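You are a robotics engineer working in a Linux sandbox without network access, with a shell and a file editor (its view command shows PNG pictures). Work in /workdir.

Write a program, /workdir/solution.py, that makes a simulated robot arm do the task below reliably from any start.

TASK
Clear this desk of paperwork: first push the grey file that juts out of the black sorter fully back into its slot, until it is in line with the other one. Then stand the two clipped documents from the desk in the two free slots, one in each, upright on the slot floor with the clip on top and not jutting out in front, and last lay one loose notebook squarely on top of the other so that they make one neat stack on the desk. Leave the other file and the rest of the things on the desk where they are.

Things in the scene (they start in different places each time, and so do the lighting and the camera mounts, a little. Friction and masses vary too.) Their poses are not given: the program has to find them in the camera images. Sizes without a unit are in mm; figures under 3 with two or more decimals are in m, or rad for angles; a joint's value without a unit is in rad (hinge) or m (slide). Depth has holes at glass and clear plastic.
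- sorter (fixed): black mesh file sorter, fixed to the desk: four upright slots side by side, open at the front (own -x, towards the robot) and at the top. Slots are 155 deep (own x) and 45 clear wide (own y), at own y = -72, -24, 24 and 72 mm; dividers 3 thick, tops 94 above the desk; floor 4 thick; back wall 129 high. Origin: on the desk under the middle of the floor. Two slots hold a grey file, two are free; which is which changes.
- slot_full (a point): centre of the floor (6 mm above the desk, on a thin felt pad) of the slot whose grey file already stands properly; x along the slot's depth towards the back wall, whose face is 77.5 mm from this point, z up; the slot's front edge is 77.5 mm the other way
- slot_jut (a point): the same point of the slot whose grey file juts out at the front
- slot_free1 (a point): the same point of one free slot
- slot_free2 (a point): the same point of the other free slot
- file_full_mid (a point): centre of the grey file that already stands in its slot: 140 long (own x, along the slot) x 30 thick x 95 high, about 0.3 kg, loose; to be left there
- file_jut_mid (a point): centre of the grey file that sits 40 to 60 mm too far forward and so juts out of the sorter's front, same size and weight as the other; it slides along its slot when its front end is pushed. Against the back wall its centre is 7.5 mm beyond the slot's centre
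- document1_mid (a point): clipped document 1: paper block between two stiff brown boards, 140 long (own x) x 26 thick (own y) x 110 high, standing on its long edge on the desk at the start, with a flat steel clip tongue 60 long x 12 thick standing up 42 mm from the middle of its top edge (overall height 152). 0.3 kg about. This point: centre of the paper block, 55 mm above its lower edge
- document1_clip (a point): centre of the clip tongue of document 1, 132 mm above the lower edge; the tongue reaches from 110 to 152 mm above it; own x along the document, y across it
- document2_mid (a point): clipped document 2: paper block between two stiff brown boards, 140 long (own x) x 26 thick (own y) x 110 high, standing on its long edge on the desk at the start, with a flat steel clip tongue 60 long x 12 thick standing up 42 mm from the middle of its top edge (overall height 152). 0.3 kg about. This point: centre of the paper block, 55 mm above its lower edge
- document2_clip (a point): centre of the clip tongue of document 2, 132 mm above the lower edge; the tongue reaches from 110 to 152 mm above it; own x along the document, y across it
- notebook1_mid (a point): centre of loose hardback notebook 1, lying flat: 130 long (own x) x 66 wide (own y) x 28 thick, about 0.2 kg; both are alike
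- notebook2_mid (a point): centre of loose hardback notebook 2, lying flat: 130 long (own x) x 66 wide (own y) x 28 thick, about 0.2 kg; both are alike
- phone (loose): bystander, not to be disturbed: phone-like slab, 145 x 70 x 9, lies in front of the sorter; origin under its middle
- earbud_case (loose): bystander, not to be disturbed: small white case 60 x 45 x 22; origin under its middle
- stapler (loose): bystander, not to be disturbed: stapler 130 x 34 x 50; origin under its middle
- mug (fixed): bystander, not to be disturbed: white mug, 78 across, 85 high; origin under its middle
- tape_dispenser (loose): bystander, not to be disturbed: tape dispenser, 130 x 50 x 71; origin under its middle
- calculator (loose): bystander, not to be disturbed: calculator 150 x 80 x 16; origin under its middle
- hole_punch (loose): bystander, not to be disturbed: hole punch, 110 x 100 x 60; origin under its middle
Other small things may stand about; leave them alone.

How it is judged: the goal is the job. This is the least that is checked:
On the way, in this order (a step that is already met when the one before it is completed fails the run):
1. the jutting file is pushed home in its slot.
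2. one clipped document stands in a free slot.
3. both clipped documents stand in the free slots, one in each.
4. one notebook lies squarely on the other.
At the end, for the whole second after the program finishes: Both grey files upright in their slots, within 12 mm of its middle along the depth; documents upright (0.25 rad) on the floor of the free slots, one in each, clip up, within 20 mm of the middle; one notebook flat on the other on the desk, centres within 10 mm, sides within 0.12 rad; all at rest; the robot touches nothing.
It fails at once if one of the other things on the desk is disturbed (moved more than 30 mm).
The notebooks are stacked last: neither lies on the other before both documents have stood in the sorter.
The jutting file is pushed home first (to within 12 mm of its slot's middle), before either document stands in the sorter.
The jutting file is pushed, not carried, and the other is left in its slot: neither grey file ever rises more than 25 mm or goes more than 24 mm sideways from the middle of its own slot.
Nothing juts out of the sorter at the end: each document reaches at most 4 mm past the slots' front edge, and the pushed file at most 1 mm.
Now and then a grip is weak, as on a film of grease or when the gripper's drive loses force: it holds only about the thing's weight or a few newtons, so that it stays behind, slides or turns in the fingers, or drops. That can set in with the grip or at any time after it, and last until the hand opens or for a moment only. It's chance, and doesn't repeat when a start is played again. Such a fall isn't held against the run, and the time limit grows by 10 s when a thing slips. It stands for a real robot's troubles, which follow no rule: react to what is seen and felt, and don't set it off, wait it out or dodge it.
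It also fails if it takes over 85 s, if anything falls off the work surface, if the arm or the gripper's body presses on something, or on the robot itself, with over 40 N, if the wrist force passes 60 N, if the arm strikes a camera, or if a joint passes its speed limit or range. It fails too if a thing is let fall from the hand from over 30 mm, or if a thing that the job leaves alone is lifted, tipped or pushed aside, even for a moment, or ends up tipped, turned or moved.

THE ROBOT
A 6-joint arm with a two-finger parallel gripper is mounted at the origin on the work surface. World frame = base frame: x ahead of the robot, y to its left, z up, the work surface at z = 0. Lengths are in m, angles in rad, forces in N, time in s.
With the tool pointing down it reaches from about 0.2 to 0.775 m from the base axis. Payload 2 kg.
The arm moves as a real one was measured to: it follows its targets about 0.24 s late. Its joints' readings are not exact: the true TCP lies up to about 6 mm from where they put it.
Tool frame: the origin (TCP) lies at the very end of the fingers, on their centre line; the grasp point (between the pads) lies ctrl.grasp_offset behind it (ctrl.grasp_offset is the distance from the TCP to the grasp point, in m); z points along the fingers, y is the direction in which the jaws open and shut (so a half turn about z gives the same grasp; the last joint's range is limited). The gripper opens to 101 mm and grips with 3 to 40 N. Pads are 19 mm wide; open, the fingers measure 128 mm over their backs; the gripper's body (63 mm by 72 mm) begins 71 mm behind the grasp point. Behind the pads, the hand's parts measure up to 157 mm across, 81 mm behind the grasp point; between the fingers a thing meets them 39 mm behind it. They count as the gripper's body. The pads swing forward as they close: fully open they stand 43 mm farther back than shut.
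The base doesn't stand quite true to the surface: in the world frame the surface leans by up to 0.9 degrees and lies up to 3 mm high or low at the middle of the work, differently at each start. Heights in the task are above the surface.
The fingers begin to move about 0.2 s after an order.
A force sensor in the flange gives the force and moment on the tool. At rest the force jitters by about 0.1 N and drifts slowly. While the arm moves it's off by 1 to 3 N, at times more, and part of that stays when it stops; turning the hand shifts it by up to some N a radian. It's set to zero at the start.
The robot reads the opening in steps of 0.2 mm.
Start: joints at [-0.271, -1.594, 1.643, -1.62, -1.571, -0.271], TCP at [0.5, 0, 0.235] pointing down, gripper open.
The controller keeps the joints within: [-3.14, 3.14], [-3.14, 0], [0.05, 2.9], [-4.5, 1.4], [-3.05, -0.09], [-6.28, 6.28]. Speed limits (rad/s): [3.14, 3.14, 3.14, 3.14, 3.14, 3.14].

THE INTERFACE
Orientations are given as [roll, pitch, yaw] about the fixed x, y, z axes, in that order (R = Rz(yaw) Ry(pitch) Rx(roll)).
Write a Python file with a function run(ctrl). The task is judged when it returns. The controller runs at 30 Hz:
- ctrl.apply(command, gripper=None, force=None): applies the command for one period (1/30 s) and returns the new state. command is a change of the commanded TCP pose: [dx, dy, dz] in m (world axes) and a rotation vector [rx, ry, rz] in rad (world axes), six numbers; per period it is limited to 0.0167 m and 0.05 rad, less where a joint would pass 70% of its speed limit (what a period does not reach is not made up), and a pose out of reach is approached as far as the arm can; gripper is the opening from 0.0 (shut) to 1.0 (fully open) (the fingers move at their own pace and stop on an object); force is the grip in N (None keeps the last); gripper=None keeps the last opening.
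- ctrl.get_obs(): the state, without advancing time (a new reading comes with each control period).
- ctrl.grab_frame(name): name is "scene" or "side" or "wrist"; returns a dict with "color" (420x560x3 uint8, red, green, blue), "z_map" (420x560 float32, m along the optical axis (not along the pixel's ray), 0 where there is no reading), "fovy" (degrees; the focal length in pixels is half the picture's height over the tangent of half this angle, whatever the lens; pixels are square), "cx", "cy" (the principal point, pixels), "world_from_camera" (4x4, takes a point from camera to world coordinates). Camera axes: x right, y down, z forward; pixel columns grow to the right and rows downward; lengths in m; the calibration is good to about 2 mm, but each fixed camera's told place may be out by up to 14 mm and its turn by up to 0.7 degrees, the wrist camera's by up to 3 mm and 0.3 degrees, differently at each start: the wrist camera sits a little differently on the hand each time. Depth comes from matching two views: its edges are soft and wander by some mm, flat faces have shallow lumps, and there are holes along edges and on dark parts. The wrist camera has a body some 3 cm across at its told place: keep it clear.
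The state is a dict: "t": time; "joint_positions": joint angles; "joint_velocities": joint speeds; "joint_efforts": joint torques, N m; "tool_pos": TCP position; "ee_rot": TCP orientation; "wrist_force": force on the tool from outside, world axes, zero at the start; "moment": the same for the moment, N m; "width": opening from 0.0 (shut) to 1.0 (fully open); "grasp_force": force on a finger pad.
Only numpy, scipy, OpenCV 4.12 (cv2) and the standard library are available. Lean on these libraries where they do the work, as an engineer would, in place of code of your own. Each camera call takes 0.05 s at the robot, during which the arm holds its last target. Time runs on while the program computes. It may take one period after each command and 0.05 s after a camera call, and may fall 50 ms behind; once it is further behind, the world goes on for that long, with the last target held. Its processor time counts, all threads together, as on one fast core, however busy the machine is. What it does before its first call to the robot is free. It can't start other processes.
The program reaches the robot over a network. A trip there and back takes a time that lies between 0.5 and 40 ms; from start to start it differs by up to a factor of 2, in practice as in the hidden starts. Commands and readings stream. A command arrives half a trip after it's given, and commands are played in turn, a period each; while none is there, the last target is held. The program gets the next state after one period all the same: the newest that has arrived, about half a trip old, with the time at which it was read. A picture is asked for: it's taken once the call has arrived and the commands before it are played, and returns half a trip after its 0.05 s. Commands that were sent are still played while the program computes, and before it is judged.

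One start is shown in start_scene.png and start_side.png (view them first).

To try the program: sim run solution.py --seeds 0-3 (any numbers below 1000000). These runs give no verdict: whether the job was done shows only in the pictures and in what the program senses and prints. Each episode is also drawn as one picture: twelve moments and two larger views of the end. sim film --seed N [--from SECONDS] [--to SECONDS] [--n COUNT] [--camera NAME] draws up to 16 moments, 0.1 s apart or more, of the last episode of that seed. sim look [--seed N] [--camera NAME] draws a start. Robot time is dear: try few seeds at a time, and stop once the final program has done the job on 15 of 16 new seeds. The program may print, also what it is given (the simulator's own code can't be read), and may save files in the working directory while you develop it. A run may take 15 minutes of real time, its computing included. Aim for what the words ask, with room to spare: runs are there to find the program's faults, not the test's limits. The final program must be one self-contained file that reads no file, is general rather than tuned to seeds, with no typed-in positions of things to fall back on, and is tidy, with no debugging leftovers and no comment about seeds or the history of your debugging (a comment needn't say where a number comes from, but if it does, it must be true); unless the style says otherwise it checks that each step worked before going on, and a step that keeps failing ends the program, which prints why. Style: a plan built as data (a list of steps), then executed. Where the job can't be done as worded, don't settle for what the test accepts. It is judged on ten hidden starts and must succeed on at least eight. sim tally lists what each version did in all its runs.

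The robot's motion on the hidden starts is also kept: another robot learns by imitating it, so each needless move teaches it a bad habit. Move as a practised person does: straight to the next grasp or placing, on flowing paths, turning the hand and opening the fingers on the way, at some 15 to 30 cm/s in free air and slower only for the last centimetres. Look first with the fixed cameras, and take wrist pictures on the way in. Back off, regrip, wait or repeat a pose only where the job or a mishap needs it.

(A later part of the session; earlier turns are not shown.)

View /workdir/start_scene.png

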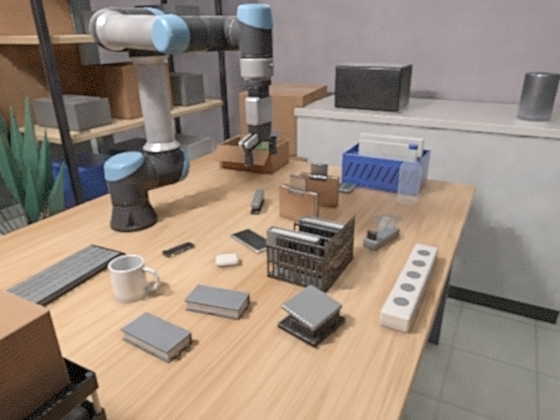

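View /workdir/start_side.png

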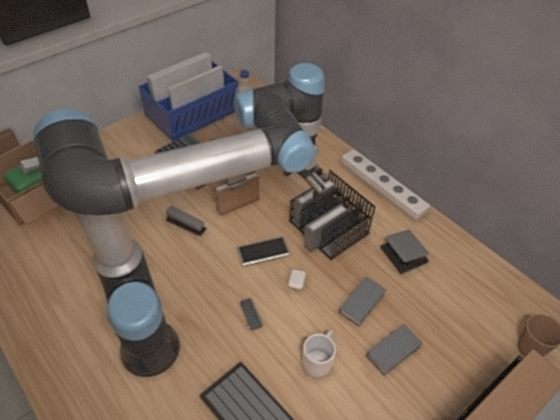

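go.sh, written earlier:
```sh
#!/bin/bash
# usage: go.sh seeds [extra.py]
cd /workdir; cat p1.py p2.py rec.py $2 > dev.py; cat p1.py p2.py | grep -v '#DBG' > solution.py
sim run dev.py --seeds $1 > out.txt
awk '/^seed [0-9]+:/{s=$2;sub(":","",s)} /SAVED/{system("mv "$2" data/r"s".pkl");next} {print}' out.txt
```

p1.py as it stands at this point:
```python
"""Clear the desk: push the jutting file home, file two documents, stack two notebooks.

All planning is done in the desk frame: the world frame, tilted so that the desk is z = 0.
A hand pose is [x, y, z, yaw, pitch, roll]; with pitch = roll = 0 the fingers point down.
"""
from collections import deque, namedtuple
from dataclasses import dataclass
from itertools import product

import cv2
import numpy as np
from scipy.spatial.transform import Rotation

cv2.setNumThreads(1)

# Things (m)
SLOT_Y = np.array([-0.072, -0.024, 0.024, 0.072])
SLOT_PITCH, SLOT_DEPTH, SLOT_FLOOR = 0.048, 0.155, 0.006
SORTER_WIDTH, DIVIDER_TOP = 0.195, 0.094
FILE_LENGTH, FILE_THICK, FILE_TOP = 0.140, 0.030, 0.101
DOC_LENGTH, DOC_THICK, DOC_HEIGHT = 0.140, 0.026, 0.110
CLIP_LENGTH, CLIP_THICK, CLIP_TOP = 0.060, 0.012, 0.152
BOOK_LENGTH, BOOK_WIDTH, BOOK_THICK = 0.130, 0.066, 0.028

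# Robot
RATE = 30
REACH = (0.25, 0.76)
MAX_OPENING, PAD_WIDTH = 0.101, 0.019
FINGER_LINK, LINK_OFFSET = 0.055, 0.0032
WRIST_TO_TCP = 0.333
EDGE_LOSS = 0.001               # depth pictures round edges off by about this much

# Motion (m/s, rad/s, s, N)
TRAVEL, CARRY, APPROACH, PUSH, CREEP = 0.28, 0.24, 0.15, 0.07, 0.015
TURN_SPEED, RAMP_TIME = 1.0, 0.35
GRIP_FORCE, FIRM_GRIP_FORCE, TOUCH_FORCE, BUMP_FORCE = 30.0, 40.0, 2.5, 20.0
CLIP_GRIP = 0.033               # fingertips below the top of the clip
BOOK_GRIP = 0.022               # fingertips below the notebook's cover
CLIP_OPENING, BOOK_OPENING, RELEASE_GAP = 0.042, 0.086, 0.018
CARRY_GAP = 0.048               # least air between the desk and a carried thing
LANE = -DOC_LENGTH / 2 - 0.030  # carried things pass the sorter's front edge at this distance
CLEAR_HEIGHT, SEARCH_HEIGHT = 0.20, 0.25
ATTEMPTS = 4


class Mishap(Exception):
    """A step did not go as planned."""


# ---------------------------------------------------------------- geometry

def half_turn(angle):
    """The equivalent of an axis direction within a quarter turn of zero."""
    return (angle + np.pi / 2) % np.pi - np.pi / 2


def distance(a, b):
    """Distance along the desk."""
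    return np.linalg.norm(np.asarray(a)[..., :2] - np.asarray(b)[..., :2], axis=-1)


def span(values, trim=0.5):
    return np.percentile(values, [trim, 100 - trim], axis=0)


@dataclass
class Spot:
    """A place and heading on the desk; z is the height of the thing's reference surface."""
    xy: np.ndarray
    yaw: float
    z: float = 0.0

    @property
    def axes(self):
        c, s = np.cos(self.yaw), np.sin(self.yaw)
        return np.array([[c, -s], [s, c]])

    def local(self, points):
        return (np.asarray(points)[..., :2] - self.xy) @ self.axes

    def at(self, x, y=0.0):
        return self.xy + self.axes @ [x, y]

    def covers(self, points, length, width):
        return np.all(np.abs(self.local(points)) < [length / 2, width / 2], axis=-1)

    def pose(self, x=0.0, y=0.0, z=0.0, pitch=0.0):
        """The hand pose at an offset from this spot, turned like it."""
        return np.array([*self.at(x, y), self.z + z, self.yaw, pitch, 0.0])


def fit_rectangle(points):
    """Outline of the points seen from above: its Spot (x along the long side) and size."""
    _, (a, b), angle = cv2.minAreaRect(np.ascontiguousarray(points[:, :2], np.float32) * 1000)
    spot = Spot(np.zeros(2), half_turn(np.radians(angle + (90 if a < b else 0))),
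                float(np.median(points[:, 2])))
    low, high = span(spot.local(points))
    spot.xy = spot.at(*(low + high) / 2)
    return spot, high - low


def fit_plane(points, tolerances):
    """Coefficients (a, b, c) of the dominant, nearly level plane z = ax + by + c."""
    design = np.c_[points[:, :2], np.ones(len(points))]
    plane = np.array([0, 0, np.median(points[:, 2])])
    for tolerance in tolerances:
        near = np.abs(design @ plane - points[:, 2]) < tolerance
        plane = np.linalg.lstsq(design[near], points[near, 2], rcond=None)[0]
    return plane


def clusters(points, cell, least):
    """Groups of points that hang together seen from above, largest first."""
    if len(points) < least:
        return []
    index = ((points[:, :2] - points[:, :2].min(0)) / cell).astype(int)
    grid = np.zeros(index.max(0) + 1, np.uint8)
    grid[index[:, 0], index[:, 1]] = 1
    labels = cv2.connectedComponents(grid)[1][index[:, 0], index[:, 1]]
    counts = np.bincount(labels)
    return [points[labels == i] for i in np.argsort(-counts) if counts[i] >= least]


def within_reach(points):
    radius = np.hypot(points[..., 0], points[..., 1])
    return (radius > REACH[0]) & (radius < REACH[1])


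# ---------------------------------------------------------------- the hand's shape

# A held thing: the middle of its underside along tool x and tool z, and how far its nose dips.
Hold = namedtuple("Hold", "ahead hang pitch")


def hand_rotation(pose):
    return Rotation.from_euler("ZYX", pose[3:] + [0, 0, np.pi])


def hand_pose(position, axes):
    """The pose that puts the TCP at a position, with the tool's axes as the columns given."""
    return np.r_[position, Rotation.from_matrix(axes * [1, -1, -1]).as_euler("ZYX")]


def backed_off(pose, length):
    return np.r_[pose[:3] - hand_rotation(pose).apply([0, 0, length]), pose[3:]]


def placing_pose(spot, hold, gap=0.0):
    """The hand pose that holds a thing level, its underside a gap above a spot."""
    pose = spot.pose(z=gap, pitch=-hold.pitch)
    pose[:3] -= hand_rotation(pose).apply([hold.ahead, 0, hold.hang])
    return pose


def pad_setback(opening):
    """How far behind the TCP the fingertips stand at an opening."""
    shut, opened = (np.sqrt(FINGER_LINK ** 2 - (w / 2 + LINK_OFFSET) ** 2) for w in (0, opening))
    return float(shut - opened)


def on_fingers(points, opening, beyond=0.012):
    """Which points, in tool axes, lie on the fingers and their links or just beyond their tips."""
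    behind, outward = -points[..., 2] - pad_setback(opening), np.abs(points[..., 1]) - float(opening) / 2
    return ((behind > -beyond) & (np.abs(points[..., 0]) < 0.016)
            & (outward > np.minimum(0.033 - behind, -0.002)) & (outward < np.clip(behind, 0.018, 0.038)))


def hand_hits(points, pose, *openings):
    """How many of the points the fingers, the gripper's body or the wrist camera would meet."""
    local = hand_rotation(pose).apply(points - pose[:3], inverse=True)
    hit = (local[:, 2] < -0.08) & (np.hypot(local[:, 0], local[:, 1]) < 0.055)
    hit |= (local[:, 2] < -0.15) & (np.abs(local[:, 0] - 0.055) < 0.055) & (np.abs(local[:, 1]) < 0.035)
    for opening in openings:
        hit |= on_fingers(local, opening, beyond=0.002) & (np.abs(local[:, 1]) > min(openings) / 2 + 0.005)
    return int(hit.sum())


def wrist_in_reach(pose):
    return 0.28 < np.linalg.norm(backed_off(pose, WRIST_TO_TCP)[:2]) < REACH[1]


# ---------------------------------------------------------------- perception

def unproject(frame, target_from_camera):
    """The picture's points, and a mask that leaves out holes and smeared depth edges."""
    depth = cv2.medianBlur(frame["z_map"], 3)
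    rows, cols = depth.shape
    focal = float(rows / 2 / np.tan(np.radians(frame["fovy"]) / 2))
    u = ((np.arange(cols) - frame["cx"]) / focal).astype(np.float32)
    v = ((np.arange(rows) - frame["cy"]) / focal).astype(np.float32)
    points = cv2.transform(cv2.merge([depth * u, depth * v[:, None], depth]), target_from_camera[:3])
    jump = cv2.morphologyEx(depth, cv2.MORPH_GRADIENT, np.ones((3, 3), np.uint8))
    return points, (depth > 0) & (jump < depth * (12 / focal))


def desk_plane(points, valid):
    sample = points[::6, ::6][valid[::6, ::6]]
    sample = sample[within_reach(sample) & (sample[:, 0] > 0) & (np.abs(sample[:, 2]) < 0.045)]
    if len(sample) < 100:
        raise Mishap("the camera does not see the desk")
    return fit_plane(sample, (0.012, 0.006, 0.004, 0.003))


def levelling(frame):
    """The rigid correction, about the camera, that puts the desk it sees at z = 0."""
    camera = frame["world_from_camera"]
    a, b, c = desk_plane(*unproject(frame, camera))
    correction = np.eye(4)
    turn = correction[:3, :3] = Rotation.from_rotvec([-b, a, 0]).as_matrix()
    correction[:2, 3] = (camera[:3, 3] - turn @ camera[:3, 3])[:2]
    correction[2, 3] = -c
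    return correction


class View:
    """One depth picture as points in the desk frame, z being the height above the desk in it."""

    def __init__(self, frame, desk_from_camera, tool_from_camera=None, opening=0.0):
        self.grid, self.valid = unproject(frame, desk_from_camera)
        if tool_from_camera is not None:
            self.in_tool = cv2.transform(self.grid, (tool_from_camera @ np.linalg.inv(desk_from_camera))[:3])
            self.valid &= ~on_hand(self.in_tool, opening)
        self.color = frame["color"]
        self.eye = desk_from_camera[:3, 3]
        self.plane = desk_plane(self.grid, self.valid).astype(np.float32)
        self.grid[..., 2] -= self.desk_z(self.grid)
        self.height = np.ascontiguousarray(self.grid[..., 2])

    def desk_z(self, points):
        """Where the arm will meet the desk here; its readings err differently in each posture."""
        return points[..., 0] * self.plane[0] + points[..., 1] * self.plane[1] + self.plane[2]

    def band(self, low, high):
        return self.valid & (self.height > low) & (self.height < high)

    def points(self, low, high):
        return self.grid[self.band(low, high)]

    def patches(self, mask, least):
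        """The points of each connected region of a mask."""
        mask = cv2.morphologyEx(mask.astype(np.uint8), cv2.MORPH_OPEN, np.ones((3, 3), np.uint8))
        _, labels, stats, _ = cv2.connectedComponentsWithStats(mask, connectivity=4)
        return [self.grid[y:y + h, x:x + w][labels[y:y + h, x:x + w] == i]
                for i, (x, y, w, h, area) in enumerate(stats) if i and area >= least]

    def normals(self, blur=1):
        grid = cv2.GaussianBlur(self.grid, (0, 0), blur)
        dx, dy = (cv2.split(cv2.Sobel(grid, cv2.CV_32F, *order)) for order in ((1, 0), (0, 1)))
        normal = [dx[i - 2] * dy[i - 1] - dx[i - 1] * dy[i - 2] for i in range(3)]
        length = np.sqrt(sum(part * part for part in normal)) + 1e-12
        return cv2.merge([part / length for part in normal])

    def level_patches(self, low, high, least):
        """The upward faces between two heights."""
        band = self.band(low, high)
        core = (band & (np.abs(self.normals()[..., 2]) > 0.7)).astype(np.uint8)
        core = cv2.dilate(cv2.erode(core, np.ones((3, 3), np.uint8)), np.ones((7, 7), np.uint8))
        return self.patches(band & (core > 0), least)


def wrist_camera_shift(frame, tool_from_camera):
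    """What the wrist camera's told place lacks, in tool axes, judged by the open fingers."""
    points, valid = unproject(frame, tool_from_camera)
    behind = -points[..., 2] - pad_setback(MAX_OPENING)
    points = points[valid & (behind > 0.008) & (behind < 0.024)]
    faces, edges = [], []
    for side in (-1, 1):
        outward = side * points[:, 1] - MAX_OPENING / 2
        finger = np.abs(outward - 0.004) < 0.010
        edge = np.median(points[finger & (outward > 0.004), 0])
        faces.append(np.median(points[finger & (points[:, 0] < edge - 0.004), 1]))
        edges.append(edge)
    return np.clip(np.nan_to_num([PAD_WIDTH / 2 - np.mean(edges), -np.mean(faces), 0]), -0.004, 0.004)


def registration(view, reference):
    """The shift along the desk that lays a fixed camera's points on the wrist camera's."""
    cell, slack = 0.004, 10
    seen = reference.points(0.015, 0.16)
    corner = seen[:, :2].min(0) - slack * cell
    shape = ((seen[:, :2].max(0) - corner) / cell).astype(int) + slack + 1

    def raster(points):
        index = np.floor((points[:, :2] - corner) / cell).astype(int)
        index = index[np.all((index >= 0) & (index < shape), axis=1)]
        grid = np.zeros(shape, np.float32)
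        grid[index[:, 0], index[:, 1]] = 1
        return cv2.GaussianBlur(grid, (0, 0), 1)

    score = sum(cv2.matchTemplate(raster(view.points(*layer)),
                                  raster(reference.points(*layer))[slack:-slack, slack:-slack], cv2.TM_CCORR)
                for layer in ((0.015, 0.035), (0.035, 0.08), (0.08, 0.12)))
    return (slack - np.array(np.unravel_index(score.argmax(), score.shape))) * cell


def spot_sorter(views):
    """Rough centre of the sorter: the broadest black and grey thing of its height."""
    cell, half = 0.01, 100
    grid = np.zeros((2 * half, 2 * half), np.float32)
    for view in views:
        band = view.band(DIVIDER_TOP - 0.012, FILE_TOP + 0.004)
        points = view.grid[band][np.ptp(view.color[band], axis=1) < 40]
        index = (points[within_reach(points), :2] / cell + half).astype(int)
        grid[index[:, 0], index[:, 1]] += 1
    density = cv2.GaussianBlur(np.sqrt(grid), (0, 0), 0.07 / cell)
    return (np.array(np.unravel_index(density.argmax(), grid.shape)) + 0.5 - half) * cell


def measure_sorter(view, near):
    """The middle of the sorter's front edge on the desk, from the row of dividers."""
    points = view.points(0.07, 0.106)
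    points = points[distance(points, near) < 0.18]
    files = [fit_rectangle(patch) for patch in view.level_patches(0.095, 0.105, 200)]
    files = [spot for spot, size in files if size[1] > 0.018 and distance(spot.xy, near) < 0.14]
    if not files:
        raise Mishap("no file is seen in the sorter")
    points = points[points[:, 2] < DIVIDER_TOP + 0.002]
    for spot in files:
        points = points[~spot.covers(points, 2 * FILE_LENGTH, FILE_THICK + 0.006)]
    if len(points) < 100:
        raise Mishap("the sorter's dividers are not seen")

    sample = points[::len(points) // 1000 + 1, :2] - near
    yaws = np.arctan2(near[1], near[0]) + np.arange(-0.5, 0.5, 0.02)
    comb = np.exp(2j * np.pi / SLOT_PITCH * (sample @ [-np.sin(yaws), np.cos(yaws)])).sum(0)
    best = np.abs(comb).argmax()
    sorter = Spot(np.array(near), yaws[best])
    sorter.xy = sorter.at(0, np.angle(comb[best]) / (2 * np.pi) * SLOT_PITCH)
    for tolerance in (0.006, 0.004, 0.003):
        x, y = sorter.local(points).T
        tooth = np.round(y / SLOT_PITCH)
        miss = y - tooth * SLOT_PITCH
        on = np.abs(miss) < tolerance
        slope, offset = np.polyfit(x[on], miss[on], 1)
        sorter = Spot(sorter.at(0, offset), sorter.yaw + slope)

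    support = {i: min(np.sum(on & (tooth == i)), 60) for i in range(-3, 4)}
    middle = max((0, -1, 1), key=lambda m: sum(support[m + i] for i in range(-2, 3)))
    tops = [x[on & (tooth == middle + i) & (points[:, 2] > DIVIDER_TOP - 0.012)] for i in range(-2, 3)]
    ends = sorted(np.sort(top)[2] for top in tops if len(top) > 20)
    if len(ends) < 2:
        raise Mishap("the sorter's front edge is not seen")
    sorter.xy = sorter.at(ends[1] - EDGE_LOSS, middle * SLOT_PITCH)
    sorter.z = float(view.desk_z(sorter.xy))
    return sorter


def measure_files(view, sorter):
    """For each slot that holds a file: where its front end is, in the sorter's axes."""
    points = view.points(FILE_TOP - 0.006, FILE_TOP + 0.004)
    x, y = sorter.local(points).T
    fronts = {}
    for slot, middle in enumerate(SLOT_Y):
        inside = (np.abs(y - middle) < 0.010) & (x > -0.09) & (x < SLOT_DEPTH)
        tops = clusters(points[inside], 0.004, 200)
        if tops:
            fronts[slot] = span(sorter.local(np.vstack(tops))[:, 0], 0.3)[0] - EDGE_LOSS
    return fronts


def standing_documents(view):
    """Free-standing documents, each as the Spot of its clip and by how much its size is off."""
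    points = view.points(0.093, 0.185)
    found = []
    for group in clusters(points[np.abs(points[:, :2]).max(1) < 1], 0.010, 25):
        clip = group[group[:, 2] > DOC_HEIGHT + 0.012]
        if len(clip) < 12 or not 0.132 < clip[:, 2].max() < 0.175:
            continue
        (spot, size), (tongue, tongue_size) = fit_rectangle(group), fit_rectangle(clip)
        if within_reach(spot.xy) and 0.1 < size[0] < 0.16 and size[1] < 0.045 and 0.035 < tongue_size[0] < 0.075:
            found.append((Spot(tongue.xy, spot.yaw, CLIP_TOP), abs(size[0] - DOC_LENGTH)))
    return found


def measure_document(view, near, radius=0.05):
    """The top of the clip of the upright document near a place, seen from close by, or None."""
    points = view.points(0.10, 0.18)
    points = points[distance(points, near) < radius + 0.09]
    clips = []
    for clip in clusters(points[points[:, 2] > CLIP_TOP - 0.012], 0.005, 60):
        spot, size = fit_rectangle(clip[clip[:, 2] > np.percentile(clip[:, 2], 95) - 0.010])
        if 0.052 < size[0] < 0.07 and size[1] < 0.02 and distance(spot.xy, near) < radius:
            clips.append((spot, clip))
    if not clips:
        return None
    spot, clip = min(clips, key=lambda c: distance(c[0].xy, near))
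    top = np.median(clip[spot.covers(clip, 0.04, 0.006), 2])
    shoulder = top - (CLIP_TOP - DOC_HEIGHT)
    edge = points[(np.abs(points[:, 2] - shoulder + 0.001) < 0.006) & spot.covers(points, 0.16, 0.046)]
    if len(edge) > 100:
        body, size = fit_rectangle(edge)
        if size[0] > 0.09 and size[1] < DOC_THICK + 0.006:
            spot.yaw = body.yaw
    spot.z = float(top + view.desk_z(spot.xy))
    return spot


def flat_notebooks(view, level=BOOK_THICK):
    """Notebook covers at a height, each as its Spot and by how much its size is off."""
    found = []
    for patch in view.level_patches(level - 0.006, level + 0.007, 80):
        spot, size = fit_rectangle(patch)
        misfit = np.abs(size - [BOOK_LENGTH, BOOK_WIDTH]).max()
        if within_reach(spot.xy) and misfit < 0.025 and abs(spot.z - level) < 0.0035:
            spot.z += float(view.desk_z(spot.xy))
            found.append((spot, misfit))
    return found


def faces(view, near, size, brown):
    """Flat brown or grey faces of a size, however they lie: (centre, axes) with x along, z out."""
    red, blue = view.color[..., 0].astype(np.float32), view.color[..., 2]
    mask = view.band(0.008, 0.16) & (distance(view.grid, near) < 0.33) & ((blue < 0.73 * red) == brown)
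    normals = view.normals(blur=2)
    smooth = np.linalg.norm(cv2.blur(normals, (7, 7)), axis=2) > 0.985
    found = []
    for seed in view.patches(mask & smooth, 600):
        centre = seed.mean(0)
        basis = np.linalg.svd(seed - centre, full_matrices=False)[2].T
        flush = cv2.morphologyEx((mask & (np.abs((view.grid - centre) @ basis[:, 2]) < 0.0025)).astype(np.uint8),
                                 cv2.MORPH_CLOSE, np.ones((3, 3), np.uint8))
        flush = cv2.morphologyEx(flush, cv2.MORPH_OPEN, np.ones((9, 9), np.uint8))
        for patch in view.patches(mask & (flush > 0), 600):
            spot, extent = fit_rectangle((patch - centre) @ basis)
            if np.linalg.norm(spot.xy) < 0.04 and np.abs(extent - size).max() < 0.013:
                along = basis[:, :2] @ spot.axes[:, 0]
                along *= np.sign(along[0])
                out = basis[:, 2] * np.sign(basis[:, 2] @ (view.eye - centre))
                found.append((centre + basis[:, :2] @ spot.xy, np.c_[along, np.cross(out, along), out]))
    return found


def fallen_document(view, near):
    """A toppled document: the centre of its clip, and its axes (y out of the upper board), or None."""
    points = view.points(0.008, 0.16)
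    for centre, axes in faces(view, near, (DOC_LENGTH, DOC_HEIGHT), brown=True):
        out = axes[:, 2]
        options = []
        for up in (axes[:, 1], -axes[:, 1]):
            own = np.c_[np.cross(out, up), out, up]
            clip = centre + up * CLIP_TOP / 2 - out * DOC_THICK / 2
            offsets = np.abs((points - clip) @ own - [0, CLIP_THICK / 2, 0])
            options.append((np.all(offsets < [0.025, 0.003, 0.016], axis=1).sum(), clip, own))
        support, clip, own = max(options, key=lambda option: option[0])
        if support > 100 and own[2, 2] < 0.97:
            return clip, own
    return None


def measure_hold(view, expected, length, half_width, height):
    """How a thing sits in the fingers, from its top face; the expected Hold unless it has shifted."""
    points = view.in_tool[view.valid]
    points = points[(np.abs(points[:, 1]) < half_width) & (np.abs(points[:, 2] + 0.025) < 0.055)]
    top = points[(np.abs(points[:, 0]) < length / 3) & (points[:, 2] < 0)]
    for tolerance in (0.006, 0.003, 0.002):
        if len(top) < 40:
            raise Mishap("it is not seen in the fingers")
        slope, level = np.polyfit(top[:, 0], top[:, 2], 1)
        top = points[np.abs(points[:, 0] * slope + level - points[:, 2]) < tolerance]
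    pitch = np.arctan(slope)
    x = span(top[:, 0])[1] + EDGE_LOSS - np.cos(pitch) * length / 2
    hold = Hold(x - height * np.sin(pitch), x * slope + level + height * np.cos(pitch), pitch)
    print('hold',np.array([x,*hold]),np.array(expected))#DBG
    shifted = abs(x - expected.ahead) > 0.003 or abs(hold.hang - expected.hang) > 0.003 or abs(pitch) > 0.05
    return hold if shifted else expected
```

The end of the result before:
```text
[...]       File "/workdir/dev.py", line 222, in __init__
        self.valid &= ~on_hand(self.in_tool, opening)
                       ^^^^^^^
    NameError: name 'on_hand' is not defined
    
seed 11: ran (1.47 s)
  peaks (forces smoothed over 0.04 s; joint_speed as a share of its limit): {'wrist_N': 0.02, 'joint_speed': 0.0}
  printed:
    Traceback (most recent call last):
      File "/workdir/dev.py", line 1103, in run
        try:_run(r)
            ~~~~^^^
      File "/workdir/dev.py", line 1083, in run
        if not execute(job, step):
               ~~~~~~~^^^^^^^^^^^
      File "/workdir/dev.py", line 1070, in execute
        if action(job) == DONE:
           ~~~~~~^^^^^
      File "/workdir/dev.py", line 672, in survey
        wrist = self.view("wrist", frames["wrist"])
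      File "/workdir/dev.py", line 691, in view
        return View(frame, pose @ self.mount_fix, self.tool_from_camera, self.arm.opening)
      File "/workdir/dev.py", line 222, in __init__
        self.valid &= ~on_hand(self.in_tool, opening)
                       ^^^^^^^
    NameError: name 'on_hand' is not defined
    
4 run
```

```bash
cd /workdir; sed -i 's/~on_hand(self.in_tool, opening)/~on_fingers(self.in_tool, opening) \& (frame["z_map"] > 0.105)  # nearer is the gripper'"'"'s body/' p1.py; ./go.sh 8; ./go.sh 10
```

```text
seed 8: ran (28.98 s, 0.12 s of it while the program computed)
  peaks (forces smoothed over 0.04 s; joint_speed as a share of its limit): {'wrist_N': 13.71, 'joint_speed': 0.17}
  printed:
    sorter <0.5569,-0.0235 a0.098 z0.0003> {0: -0.03988334204574251, 1: 0.010495862368569704} {0: 0.012476287442635695, 1: 0.012275226897150264}
    doc <0.4562,-0.2487 a0.101 z0.1520> <0.4568,-0.2529 a0.116 z0.1525>
    hold [0.0002 0.0002 0.1195 0.0002] [0.    0.119 0.   ]
    down 0.0005847138967574883
    placed [ 0.0005 -0.0004  0.1522 -0.0029]
    doc <0.4834,-0.3965 a-0.144 z0.1520> <0.4845,-0.3974 a-0.138 z0.1525>
    hold [ 0.0001 -0.0003  0.1194  0.0022] [0.    0.119 0.   ]
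    down 0.00030866409044477683
    placed [0.0003 0.0001 0.152  0.0118]
    book <0.5764,0.2609 a-0.043 z0.0280> <0.5761,0.2614 a-0.054 z0.0278>
    base <0.5306,0.4029 a0.173 z0.0260> <0.5237,0.4039 a0.192 z0.0280>
    hold [-0.0013 -0.0013 -0.007   0.0014] [ 0.     -0.0075  0.    ]
    down 0.00019828746102950462
    top [-0.0009  0.0003] 0.009547948495395309 0.027553820777844306 0.0034938406023220514
    The desk is cleared.
seed 8 drawn, picture: /workdir/pics/film_30_8.png
1 run
seed 10: ran (30.62 s, 0.18 s of it while the program computed)
  peaks (forces smoothed over 0.04 s; joint_speed as a share of its limit): {'wrist_N': 16.0, 'joint_speed': 0.2}
  printed:
    sorter <0.5511,0.0228 a-0.056 z-0.0002> {1: 0.009161608915911345, 3: -0.03679758649604149} {1: 0.011444514487700442, 3: 0.011649341243689312}
    doc <0.6036,0.2624 a0.368 z0.1520> <0.5983,0.2623 a0.197 z0.1514>
    hold [ 0.0004 -0.0009  0.1198  0.008 ] [0.    0.119 0.   ]
    down 0.0016931760839312138
    placed [ 0.0001  0.0002  0.1526 -0.004 ]
    doc <0.5081,-0.4090 a-0.150 z0.1520> <0.5110,-0.4075 a-0.140 z0.1544>
    hold [-0.0004 -0.0012  0.1182  0.0058] [0.    0.119 0.   ]
    down 0.0005356932759002508
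    placed [-0.0003  0.0002  0.1534  0.0031]
    book <0.5316,-0.2571 a0.070 z0.0298> <0.5313,-0.2571 a0.074 z0.0294>
    base <0.4925,0.4106 a0.034 z0.0272> <0.4920,0.4089 a0.025 z0.0266>
    hold [-0.0006 -0.0006 -0.0079 -0.0009] [ 0.     -0.0075  0.    ]
    down -0.0011163528709937608
    top [-0.0002  0.0012] 0.005073835783467651 0.026986144793237 0.0025704432836213265
    The desk is cleared.
seed 10 drawn, picture: /workdir/pics/film_31_10.png
1 run
```

```bash
cd /workdir; ls; cat > drop.sh <<'E'
#!/bin/bash
# usage: drop.sh seeds grip_number ticks_after_grip
cd /workdir; cat > inj.py <<X
def inject(s,g,f):
    d=s.__dict__;o=s.c.get_obs()
    held=g==0 and o['width']>.05 and o['grasp_force']>15
    if held and not d.get('was'): d['n']=d.get('n',0)+1;d['w']=o['width'];d['k']=0
    d['was']=held or (d.get('was') and g==0);d['k']=d.get('k',0)+1
    if d.get('n')==$2 and $3<=d['k']<$3+7: return d['w']+.03,f
    return g,f
X
./go.sh $1 inj.py | grep -v '^ *\(sorter\|down\)'
E
chmod +x drop.sh; ./drop.sh 11 1 2; ./drop.sh 12 2 30; ./drop.sh 13 3 35
```

```text
cap.py
data
dev.py
ex1.py
gf.py
go.sh
out.txt
p1.py
p2.py
pics
rec.py
show.py
solution.py
start_scene.png
start_side.png
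t1.py
viz.py
seed 11: ran (31.9 s, 0.28 s of it while the program computed)
  peaks (forces smoothed over 0.04 s; joint_speed as a share of its limit): {'wrist_N': 15.28, 'joint_speed': 0.19}
  printed:
    doc <0.4998,0.2584 a-0.109 z0.1520> <0.4996,0.2639 a-0.089 z0.1516>
    hold [-0.0006 -0.0019  0.1374  0.0087] [0.    0.119 0.   ]
    placed [0.0004 0.     0.1519 0.0222]
    doc <0.5268,-0.4024 a0.174 z0.1520> <0.5293,-0.4054 a0.116 z0.1514>
    hold [-0.0004 -0.0011  0.1196  0.0048] [0.    0.119 0.   ]
    placed [-0.0003 -0.0004  0.1517  0.0038]
    book <0.5805,-0.2598 a-0.079 z0.0276> <0.5801,-0.2580 a-0.077 z0.0275>
    base <0.4635,0.4179 a-0.127 z0.0278> <0.4627,0.4183 a-0.136 z0.0274>
    hold [-0.0006 -0.0006 -0.0068 -0.0003] [ 0.     -0.0075  0.    ]
    top [-0.0002  0.0002] -0.005989582449642761 0.028058208086881406 0.003981371258476696
    The desk is cleared.
seed 11 drawn, picture: /workdir/pics/film_32_11.png
1 run
seed 12: ran (24.01 s, 0.46 s of it while the program computed)
  peaks (forces smoothed over 0.04 s; joint_speed as a share of its limit): {'wrist_N': 10.83, 'joint_speed': 0.21}
  printed:
    doc <0.4674,-0.2517 a-0.017 z0.1520> <0.4713,-0.2579 a-0.082 z0.1533>
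    hold [-0.0003 -0.001   0.1236  0.0043] [0.    0.119 0.   ]
    placed [ 0.0006  0.0006  0.1514 -0.0075]
    doc <0.5762,0.2626 a0.000 z0.1520> <0.5741,0.2642 a0.003 z0.1504>
    file the second document: it slipped out of the fingers
       at 16.525 [0.4918 0.1401 0.1701]
    file the second document: the hand has no room at the toppled document's clip
       at 18.1333 [0.4566 0.1402 0.2515]
    file the second document: the hand has no room at the toppled document's clip
       at 18.9833 [0.4222 0.1402 0.2519]
    file the second document: the hand has no room at the toppled document's clip
       at 22.6583 [0.4901 0.1402 0.2524]
    Stopped: could not file the second document in 4 attempts.
seed 12 drawn, picture: /workdir/pics/film_33_12.png
1 run
seed 13: ran (38.73 s, 0.21 s of it while the program computed)
  peaks (forces smoothed over 0.04 s; joint_speed as a share of its limit): {'wrist_N': 13.65, 'joint_speed': 0.2}
  printed:
    doc <0.5332,-0.3984 a-0.059 z0.1520> <0.5344,-0.4000 a-0.053 z0.1526>
    hold [0.0004 0.0002 0.1192 0.0013] [0.    0.119 0.   ]
    placed [ 0.0005 -0.0005  0.1518  0.0142]
    doc <0.4903,0.4071 a0.129 z0.1520> <0.4868,0.4073 a0.132 z0.1517>
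    hold [-0.0005 -0.0014  0.1194  0.0058] [0.    0.119 0.   ]
    placed [-0.0009 -0.      0.1518  0.0118]
    book <0.5401,0.2625 a-0.201 z0.0274> <0.5409,0.2622 a-0.201 z0.0276>
    stack the notebooks: it slipped out of the fingers
       at 25.6667 [0.4366 0.1219 0.0537]
    regrasp [ 0.4579  0.1581 -0.0075 -0.0869  0.0007  0.0018] 0.0 0.022
    second look base
    base <0.5980,-0.2473 a-0.069 z0.0283> <0.5967,-0.2467 a-0.066 z0.0282>
    hold [-0.002  -0.002  -0.0071  0.001 ] [ 0.     -0.0075  0.    ]
    top [-0.0011  0.0001] -0.004652009792150302 0.02807077683080425 0.003170567487252973
    The desk is cleared.
seed 13 drawn, picture: /workdir/pics/film_34_13.png
1 run
```

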